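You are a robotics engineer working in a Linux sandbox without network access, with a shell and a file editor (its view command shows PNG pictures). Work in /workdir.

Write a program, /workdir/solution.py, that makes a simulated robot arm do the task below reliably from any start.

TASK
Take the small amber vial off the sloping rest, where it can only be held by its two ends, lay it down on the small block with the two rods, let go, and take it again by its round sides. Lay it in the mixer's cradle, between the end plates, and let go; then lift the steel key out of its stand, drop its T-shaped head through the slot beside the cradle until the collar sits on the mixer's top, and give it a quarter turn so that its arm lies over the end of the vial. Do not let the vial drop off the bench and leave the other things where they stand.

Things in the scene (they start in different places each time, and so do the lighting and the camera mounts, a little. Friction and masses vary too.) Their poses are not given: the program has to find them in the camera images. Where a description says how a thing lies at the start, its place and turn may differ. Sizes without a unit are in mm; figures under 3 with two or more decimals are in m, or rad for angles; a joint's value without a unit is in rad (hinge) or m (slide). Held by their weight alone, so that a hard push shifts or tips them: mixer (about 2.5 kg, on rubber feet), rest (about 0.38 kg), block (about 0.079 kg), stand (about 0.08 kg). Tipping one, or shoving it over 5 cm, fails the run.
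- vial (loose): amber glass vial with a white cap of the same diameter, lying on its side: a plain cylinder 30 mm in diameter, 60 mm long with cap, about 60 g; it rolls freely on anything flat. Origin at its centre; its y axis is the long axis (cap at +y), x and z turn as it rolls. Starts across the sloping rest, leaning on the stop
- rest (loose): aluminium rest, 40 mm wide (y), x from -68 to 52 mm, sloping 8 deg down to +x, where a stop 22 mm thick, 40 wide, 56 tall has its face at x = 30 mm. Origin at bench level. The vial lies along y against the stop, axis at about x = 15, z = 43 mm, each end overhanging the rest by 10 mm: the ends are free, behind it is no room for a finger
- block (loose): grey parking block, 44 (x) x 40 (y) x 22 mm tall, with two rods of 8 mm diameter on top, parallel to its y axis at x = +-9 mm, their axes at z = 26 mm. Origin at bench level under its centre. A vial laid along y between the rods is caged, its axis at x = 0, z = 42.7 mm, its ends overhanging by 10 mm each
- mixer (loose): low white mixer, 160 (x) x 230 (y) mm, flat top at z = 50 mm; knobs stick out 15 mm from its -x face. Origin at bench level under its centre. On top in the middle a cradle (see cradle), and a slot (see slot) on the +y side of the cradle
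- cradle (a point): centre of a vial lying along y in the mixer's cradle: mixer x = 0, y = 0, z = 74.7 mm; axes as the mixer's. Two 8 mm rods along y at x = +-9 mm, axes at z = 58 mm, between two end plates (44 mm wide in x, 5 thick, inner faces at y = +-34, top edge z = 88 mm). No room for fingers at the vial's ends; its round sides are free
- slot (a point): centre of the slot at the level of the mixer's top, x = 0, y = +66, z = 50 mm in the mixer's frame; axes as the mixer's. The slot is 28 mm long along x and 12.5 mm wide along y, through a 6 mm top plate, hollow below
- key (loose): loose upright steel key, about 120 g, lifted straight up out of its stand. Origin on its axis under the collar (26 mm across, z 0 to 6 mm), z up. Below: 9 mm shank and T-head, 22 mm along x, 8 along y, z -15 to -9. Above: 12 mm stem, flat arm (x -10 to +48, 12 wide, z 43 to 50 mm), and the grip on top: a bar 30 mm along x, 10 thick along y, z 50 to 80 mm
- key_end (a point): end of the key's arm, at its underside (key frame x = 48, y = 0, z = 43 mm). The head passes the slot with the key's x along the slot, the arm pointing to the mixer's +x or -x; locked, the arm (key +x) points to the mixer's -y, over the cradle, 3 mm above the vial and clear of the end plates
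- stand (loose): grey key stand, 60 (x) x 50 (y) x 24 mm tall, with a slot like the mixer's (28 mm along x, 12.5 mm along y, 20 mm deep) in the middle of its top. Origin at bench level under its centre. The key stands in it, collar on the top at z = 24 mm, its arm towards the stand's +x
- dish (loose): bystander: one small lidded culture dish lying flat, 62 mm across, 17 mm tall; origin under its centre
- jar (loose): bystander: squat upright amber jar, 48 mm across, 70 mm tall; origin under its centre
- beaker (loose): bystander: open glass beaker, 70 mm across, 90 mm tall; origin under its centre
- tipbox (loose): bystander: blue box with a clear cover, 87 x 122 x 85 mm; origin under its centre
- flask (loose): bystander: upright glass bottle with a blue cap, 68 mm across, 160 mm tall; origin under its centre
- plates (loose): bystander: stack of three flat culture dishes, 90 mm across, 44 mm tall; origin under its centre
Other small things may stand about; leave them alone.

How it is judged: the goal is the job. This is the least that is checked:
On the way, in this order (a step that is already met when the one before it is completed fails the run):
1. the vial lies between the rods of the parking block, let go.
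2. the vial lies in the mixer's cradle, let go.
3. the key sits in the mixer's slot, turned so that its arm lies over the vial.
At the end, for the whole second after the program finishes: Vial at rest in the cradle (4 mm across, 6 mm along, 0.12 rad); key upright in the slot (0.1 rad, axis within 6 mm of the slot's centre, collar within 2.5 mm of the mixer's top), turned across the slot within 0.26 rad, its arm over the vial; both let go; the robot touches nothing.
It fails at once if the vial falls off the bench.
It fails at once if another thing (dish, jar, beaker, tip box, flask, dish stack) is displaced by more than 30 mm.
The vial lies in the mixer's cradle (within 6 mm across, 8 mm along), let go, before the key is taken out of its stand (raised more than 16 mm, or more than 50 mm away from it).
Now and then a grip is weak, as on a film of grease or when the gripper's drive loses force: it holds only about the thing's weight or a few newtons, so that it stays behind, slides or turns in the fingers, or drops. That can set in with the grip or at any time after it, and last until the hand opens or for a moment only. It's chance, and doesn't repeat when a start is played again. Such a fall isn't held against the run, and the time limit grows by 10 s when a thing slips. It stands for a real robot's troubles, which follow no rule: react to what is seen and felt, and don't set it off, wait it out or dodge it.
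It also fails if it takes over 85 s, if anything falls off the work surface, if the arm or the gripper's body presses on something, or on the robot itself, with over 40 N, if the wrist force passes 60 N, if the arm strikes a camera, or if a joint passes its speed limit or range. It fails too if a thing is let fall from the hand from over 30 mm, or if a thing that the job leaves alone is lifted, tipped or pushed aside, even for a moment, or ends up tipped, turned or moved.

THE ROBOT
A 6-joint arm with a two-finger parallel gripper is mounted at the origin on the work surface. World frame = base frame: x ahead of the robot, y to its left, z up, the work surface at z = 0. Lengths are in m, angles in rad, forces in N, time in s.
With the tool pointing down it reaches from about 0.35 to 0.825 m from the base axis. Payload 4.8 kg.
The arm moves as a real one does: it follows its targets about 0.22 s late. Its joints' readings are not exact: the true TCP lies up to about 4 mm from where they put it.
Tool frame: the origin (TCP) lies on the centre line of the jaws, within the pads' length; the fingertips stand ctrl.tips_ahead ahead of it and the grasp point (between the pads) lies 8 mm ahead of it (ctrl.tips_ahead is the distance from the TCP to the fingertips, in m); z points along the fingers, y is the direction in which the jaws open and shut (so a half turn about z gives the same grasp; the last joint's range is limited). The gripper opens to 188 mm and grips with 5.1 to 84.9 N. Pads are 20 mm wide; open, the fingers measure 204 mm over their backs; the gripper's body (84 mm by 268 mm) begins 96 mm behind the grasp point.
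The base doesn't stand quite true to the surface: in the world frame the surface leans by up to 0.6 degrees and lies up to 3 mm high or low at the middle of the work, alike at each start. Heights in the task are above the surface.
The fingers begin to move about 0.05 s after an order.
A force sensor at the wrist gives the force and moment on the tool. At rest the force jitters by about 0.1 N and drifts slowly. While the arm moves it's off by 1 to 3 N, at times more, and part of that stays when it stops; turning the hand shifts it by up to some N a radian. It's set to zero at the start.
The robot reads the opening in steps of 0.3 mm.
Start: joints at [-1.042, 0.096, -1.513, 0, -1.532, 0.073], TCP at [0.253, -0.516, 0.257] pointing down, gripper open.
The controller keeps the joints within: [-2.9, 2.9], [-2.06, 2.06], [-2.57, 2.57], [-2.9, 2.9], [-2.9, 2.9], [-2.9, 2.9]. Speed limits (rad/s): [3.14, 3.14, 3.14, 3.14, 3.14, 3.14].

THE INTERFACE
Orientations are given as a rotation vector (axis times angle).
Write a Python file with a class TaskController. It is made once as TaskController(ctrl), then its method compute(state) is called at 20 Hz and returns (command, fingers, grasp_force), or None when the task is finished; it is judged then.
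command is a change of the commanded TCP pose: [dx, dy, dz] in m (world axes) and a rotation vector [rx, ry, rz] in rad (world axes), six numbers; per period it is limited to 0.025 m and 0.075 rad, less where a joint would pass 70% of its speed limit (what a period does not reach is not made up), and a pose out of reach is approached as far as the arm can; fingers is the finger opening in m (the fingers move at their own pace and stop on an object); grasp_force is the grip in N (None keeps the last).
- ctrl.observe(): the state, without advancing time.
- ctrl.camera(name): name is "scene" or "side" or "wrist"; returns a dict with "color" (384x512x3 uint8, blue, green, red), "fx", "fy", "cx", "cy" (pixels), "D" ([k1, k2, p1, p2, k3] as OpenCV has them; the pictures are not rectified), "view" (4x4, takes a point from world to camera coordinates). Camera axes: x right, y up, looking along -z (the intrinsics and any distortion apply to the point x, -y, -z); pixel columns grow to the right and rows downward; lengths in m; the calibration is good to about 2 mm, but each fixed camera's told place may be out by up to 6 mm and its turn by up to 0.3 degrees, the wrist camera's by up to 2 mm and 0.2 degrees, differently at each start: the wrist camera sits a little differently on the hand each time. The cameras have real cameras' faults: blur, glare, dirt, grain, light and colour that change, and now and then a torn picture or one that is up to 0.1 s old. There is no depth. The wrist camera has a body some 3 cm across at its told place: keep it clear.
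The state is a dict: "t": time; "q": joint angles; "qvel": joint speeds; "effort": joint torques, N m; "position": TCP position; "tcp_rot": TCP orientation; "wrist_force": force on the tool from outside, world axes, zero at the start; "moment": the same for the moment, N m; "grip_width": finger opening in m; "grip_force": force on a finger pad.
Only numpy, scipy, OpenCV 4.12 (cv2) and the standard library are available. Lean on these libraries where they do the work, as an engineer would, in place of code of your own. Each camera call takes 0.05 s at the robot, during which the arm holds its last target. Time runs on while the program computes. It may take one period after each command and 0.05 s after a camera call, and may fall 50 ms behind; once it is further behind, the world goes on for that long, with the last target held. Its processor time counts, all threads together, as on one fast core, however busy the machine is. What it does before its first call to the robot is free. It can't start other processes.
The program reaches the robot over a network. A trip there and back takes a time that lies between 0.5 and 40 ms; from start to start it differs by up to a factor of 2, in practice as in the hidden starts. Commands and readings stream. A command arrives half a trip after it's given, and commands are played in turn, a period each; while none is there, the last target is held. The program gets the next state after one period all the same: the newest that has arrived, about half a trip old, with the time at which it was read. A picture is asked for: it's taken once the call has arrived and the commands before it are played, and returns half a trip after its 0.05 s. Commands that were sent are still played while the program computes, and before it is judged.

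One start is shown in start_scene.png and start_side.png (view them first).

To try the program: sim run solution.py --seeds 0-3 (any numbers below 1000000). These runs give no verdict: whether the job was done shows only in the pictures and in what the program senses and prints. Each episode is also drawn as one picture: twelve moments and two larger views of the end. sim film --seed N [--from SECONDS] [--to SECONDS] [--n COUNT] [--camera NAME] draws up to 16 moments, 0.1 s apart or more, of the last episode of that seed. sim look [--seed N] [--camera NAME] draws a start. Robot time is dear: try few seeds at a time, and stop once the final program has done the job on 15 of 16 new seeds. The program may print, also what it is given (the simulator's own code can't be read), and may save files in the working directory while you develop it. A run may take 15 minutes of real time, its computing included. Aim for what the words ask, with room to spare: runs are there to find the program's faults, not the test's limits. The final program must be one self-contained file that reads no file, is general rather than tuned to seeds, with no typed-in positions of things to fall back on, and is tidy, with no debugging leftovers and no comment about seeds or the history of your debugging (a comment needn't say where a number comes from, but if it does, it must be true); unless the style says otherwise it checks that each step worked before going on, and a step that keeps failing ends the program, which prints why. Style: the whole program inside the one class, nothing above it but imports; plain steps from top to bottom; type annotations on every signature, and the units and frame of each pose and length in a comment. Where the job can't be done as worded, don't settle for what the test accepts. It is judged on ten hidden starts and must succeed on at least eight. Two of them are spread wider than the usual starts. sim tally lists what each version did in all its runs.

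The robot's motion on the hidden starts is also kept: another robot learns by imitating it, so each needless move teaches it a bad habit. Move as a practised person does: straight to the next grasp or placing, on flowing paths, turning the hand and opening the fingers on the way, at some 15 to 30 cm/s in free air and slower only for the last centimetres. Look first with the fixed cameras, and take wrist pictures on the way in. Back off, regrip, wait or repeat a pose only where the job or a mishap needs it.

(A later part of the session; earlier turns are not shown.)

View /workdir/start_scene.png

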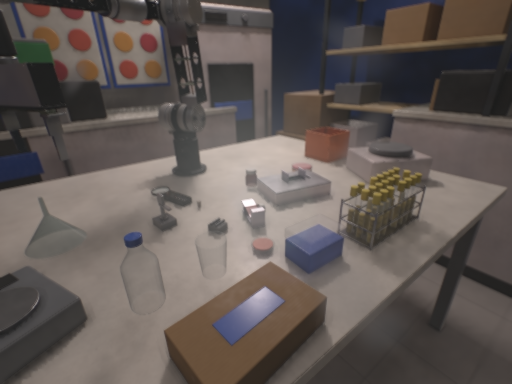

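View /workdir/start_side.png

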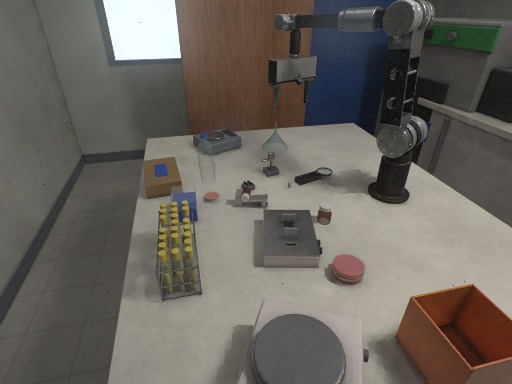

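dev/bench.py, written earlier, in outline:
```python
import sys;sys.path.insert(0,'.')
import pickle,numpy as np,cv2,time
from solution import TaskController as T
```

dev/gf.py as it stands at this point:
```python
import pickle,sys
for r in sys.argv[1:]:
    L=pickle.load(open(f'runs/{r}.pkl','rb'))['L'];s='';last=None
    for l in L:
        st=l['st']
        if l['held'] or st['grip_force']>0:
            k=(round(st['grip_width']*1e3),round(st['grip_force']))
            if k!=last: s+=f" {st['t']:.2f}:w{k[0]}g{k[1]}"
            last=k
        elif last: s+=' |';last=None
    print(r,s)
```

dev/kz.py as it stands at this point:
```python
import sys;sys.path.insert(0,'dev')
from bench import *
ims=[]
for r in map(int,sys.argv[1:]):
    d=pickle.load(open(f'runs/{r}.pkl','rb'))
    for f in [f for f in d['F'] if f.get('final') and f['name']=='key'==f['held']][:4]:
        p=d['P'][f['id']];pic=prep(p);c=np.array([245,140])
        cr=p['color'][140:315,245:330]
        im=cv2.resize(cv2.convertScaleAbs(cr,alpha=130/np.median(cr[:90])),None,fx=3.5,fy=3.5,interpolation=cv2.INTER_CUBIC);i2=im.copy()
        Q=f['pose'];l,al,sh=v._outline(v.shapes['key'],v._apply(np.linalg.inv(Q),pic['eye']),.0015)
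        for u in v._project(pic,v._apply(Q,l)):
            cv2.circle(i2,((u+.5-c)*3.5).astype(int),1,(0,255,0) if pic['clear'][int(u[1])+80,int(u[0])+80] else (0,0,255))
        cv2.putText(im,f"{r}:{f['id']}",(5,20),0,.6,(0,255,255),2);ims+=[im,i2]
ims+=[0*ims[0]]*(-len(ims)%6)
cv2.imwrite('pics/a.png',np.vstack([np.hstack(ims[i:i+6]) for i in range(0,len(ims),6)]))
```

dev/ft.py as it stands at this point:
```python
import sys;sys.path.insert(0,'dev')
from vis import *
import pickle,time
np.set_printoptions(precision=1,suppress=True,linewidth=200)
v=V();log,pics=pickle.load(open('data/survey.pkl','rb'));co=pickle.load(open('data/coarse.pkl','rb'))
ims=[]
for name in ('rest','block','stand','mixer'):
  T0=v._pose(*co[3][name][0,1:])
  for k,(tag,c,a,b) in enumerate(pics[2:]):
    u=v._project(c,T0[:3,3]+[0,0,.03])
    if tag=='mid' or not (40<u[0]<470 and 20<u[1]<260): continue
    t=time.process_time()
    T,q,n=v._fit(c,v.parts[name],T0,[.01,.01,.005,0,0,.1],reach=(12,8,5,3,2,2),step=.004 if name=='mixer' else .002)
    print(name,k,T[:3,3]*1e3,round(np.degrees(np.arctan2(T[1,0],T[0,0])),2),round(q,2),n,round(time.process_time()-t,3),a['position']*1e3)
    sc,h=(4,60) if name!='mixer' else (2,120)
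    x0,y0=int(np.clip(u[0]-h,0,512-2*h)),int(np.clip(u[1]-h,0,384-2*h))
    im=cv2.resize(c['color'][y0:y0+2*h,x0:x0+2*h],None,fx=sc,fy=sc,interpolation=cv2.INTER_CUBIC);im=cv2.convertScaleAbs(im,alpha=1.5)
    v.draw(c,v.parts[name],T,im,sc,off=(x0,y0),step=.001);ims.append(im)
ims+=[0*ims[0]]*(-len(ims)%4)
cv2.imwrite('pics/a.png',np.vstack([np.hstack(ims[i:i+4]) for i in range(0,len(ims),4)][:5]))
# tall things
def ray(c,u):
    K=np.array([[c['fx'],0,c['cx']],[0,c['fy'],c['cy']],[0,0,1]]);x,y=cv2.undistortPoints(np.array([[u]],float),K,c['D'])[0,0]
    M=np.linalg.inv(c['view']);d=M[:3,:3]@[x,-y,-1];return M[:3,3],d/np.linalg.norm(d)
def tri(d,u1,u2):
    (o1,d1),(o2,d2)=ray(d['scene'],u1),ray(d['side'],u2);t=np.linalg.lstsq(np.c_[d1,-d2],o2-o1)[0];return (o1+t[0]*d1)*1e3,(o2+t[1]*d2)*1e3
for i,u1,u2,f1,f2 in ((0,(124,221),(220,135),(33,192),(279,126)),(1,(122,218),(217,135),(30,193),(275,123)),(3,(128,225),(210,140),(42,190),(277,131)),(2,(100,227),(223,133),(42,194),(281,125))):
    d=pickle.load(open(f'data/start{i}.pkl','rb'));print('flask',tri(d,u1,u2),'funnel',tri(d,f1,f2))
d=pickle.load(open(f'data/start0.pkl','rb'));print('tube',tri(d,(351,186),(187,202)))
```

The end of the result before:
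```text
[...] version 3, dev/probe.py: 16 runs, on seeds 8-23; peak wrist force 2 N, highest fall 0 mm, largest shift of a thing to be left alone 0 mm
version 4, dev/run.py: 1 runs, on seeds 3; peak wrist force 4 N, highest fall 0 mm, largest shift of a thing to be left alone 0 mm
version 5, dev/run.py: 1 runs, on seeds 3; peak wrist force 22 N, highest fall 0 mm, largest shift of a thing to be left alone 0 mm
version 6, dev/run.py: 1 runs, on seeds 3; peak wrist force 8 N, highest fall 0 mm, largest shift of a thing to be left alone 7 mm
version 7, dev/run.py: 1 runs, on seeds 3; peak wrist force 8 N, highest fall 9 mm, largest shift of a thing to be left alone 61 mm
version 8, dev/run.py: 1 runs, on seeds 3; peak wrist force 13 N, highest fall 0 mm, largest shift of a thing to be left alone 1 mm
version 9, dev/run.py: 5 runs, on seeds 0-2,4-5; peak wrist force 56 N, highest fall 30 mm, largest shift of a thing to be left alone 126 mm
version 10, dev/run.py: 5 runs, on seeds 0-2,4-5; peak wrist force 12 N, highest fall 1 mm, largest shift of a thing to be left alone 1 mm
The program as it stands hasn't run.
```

```bash
cd /workdir && sed -n 636,660p solution.py; export OMP_NUM_THREADS=1 OPENBLAS_NUM_THREADS=1; python3 dev/kz.py 10 11 12 13 14 4
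```

View /workdir/pics/a.png

```text
            pixels = np.hstack([strokes[:, 0], self._project(picture, patches[:, :3] @ turns + centre, scale)])
            channels = np.hstack([directions, np.tile(patches[:, 3].astype(int), (len(yaws), 1))])
            weights = np.r_[np.full(along.shape[1], 1 / along.shape[1]), patches[:, 4] * tones].astype(np.float32)
            # Over a small area a change of place only shifts the template in the picture.
            anchors = self._project(picture, np.vstack([centre, places]) + patches[:, :3].mean(axis=0) * (0, 0, 1), scale)
            shifts = np.round(anchors[1:]).astype(int) @ (1, columns)
            cells = np.round(pixels - anchors[0]).astype(int) @ (1, columns) + channels * rows * columns
            score = score + picture["maps"].take(shifts[:, None, None] + cells, mode="clip") @ weights
        return score / len(pictures)

    def _fit(
        self, picture: dict, name: str, pose: np.ndarray, spread: Sequence[float], reaches: Sequence[int] = (4, 2)
    ) -> tuple[np.ndarray, float]:
        """Pull a shape's outline from `pose` (m, world) onto the picture's edges.

        `spread` is how unsure the pose is along (m) and about (rad) the thing's own axes; `reaches` are
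        the search distances of the passes, in pixels. Returns the pose and the share of outline confirmed.
        """
        spread, moved = np.array(spread), np.zeros(6)
        for reach in reaches:
            eye = self._apply(np.linalg.inv(pose), picture["eye"])  # m, thing's frame
            local, along, shade = self._outline(self.shapes[name], eye, 0.004 if name == "mixer" else 0.0015)
            points = self._apply(pose, local)  # m, world
            pixels = self._project(picture, points)
            along = self._project(picture, points + 1e-4 * along @ pose[:3, :3].T) - pixels
```

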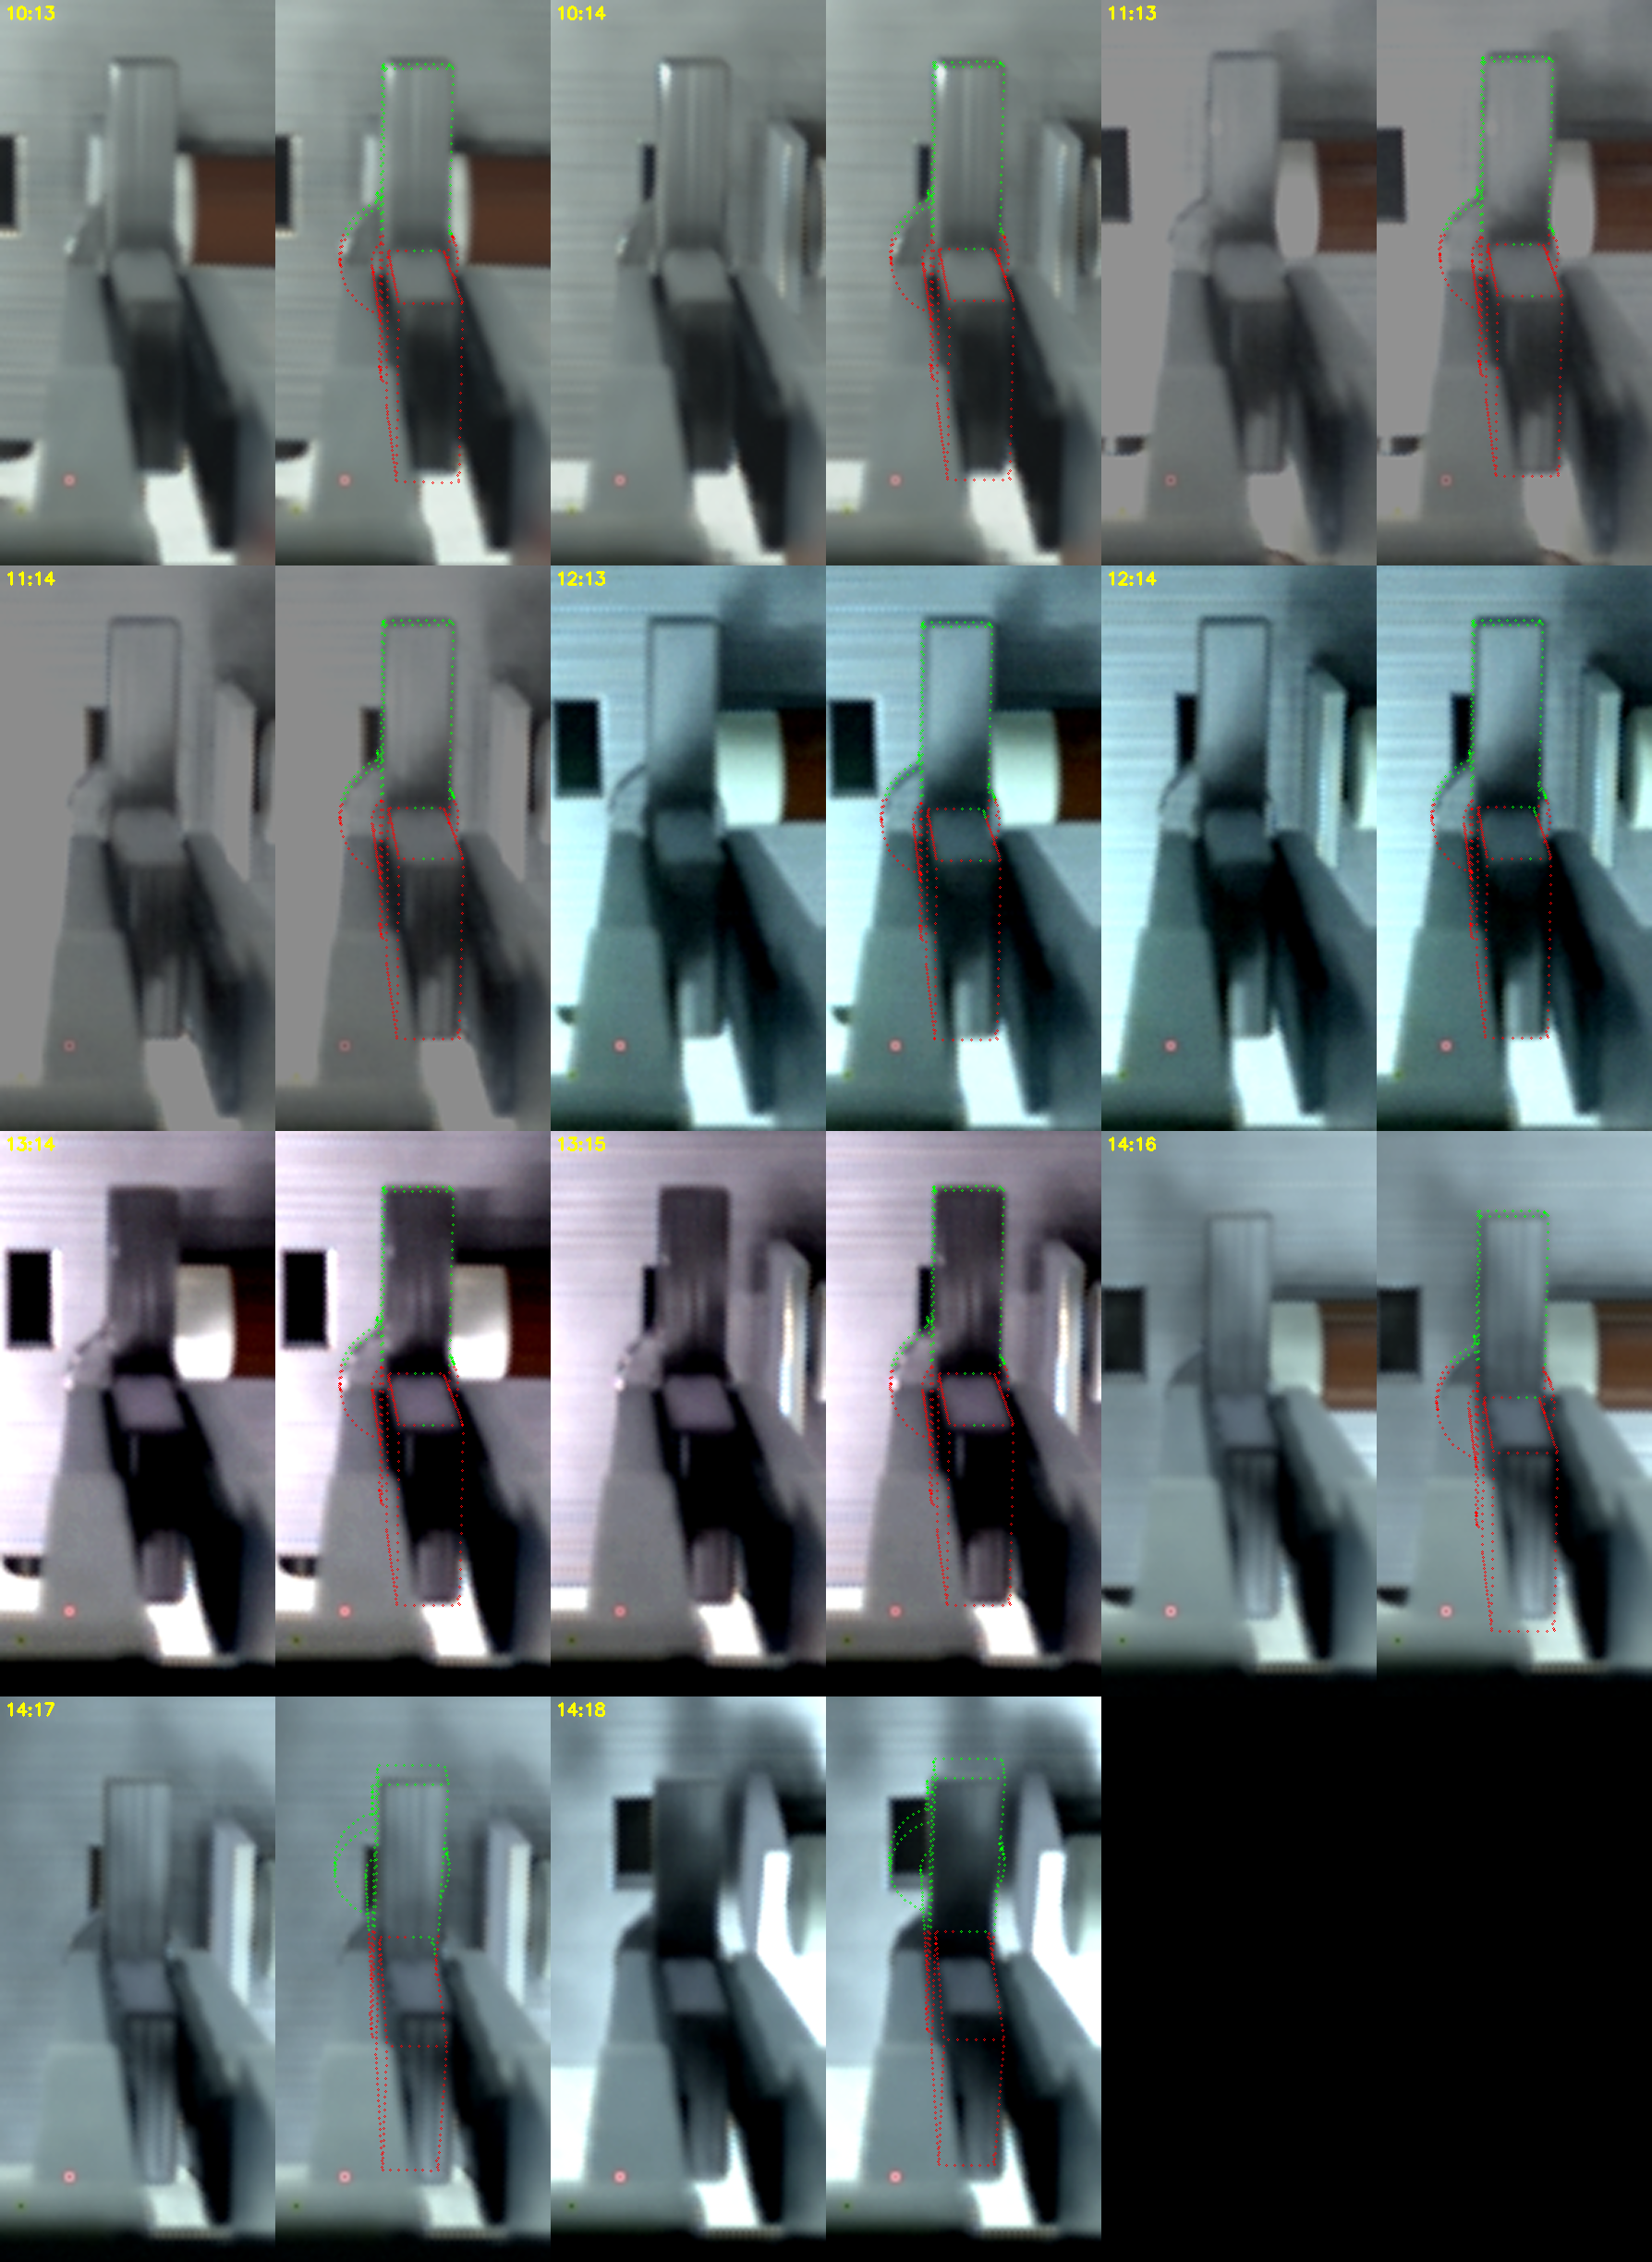

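```bash
cd /workdir && export OMP_NUM_THREADS=1 OPENBLAS_NUM_THREADS=1; cat > dev/vz.py <<'E'
import sys;sys.path.insert(0,'dev')
from bench import *
ims=[]
for r in map(int,sys.argv[1:]):
    d=pickle.load(open(f'runs/{r}.pkl','rb'))
    F=[f for f in d['F'] if f.get('final') and f['name']=='vial'==f['held']]
    for f in F: print(r,f['id'],v._relative(d['P'][f['id']]['hand'],f['pose'])[:3,3]*1e3,v._relative(d['P'][f['id']]['hand'],f['start'])[:3,3]*1e3,f['ok'])
    for f in [F[1],F[-1]]:
        p=d['P'][f['id']];pic=prep(p);c=np.array([205,150])
        cr=p['color'][150:315,205:375]
        im=cv2.resize(cv2.convertScaleAbs(cr,alpha=130/np.median(p['color'][:300])),None,fx=2.4,fy=2.4,interpolation=cv2.INTER_CUBIC);i2=im.copy()
        Q=f['pose'];l,al,sh=v._outline(v.shapes['vial'],v._apply(np.linalg.inv(Q),pic['eye']),.0015)
        for u in v._project(pic,v._apply(Q,l)):
            cv2.circle(i2,((u+.5-c)*2.4).astype(int),1,(0,255,0) if pic['clear'][int(u[1])+80,int(u[0])+80] else (0,0,255))
        cv2.putText(im,f"{r}:{f['id']}",(5,20),0,.6,(0,255,255),2);ims+=[im,i2]
cv2.imwrite('pics/a.png',np.vstack([np.hstack(ims[i:i+4]) for i in range(0,len(ims),4)]))
E
python3 dev/vz.py 10 11 12 13 14; grep -o "tips_ahead[^\n]*" -r dev/*.py | head -3; python3 -c "
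import pickle;d=pickle.load(open('data/start0.pkl','rb'));print(type(d), d.keys() if hasattr(d,'keys') else len(d))"
```

View /workdir/pics/a.png

```text
10 4 [-0.7  0.7 -2.9] [-0.3 -0.  -0.3] [0.49, 0.55, 0.38, 0.59]
10 5 [-1.   0.6 -2.8] [-0.7  0.7 -2.9] [0.59, 0.5, 0.6, 0.36]
10 8 [-0.6  0.6 -0.5] [-0.4  0.  -0.5] [0.57, 0.71, 0.51, 0.67]
10 9 [-0.7  0.6 -0.5] [-0.6  0.6 -0.5] [0.68, 0.69, 0.63, 0.51]
11 4 [-1.8 -0.1 -8.6] [-0.2  0.  -0.4] [0.35, 0.4, 0.5, 0.48]
11 5 [-1.4  0.  -5.7] [-1.8 -0.1 -8.6] [0.42, 0.52, 0.39, 0.43]
11 8 [2.3 1.4 3.8] [ 0.2 -0.  -0.4] [0.4, 0.52, 0.35, 0.38]
11 9 [2.4 1.2 3.8] [2.3 1.4 3.8] [0.63, 0.63, 0.59, 0.35]
12 4 [-0.8  2.2 -0.5] [-0.5  0.  -0.6] [0.66, 0.67, 0.53, 0.39]
12 5 [-0.8  2.3 -0.5] [-0.8  2.2 -0.5] [0.72, 0.73, 0.58, 0.45]
12 8 [-0.3  2.3  0.2] [-0.2  0.  -0.4] [0.55, 0.65, 0.51, 0.43]
12 9 [-0.3  2.4  0.3] [-0.3  2.3  0.2] [0.65, 0.66, 0.43, 0.43]
13 4 [-0.   0.3 -0.4] [-0.2  0.  -0.3] [0.67, 0.74, 0.71, 0.6]
13 5 [-0.4  0.3 -0.4] [-0.   0.3 -0.4] [0.78, 0.73, 0.55, 0.78]
13 6 [-0.4  0.3 -0.4] [-0.4  0.3 -0.4] [0.76, 0.71, 0.77, 0.53]
13 9 [-0.4  0.7 -0.5] [-0.2  0.  -0.4] [0.65, 0.69, 0.37, 0.43]
13 10 [-0.2  0.8 -0.4] [-0.4  0.7 -0.5] [0.64, 0.66, 0.47, 0.59]
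14 4 [-1.4  0.8 -0.7] [-0.6 -0.  -0.8] [0.7, 0.78, 0.63, 0.54]
14 5 [-0.9  0.7 -0.7] [-1.4  0.8 -0.7] [0.77, 0.76, 0.58, 0.44]
14 8 [-1.   0.7 -0.3] [-0.4 -0.  -0.4] [0.59, 0.58, 0.53, 0.5]
14 9 [-1.   0.6 -0.3] [-1.   0.7 -0.3] [0.5, 0.54, 0.4, 0.41]
14 12 [0.4 0.8 0.3] [ 0.3 -0.  -2.3] [0.43, 0.52, 0.55, 0.41]
<class 'dict'> dict_keys(['scene', 'side', 'wrist', 'state'])
```

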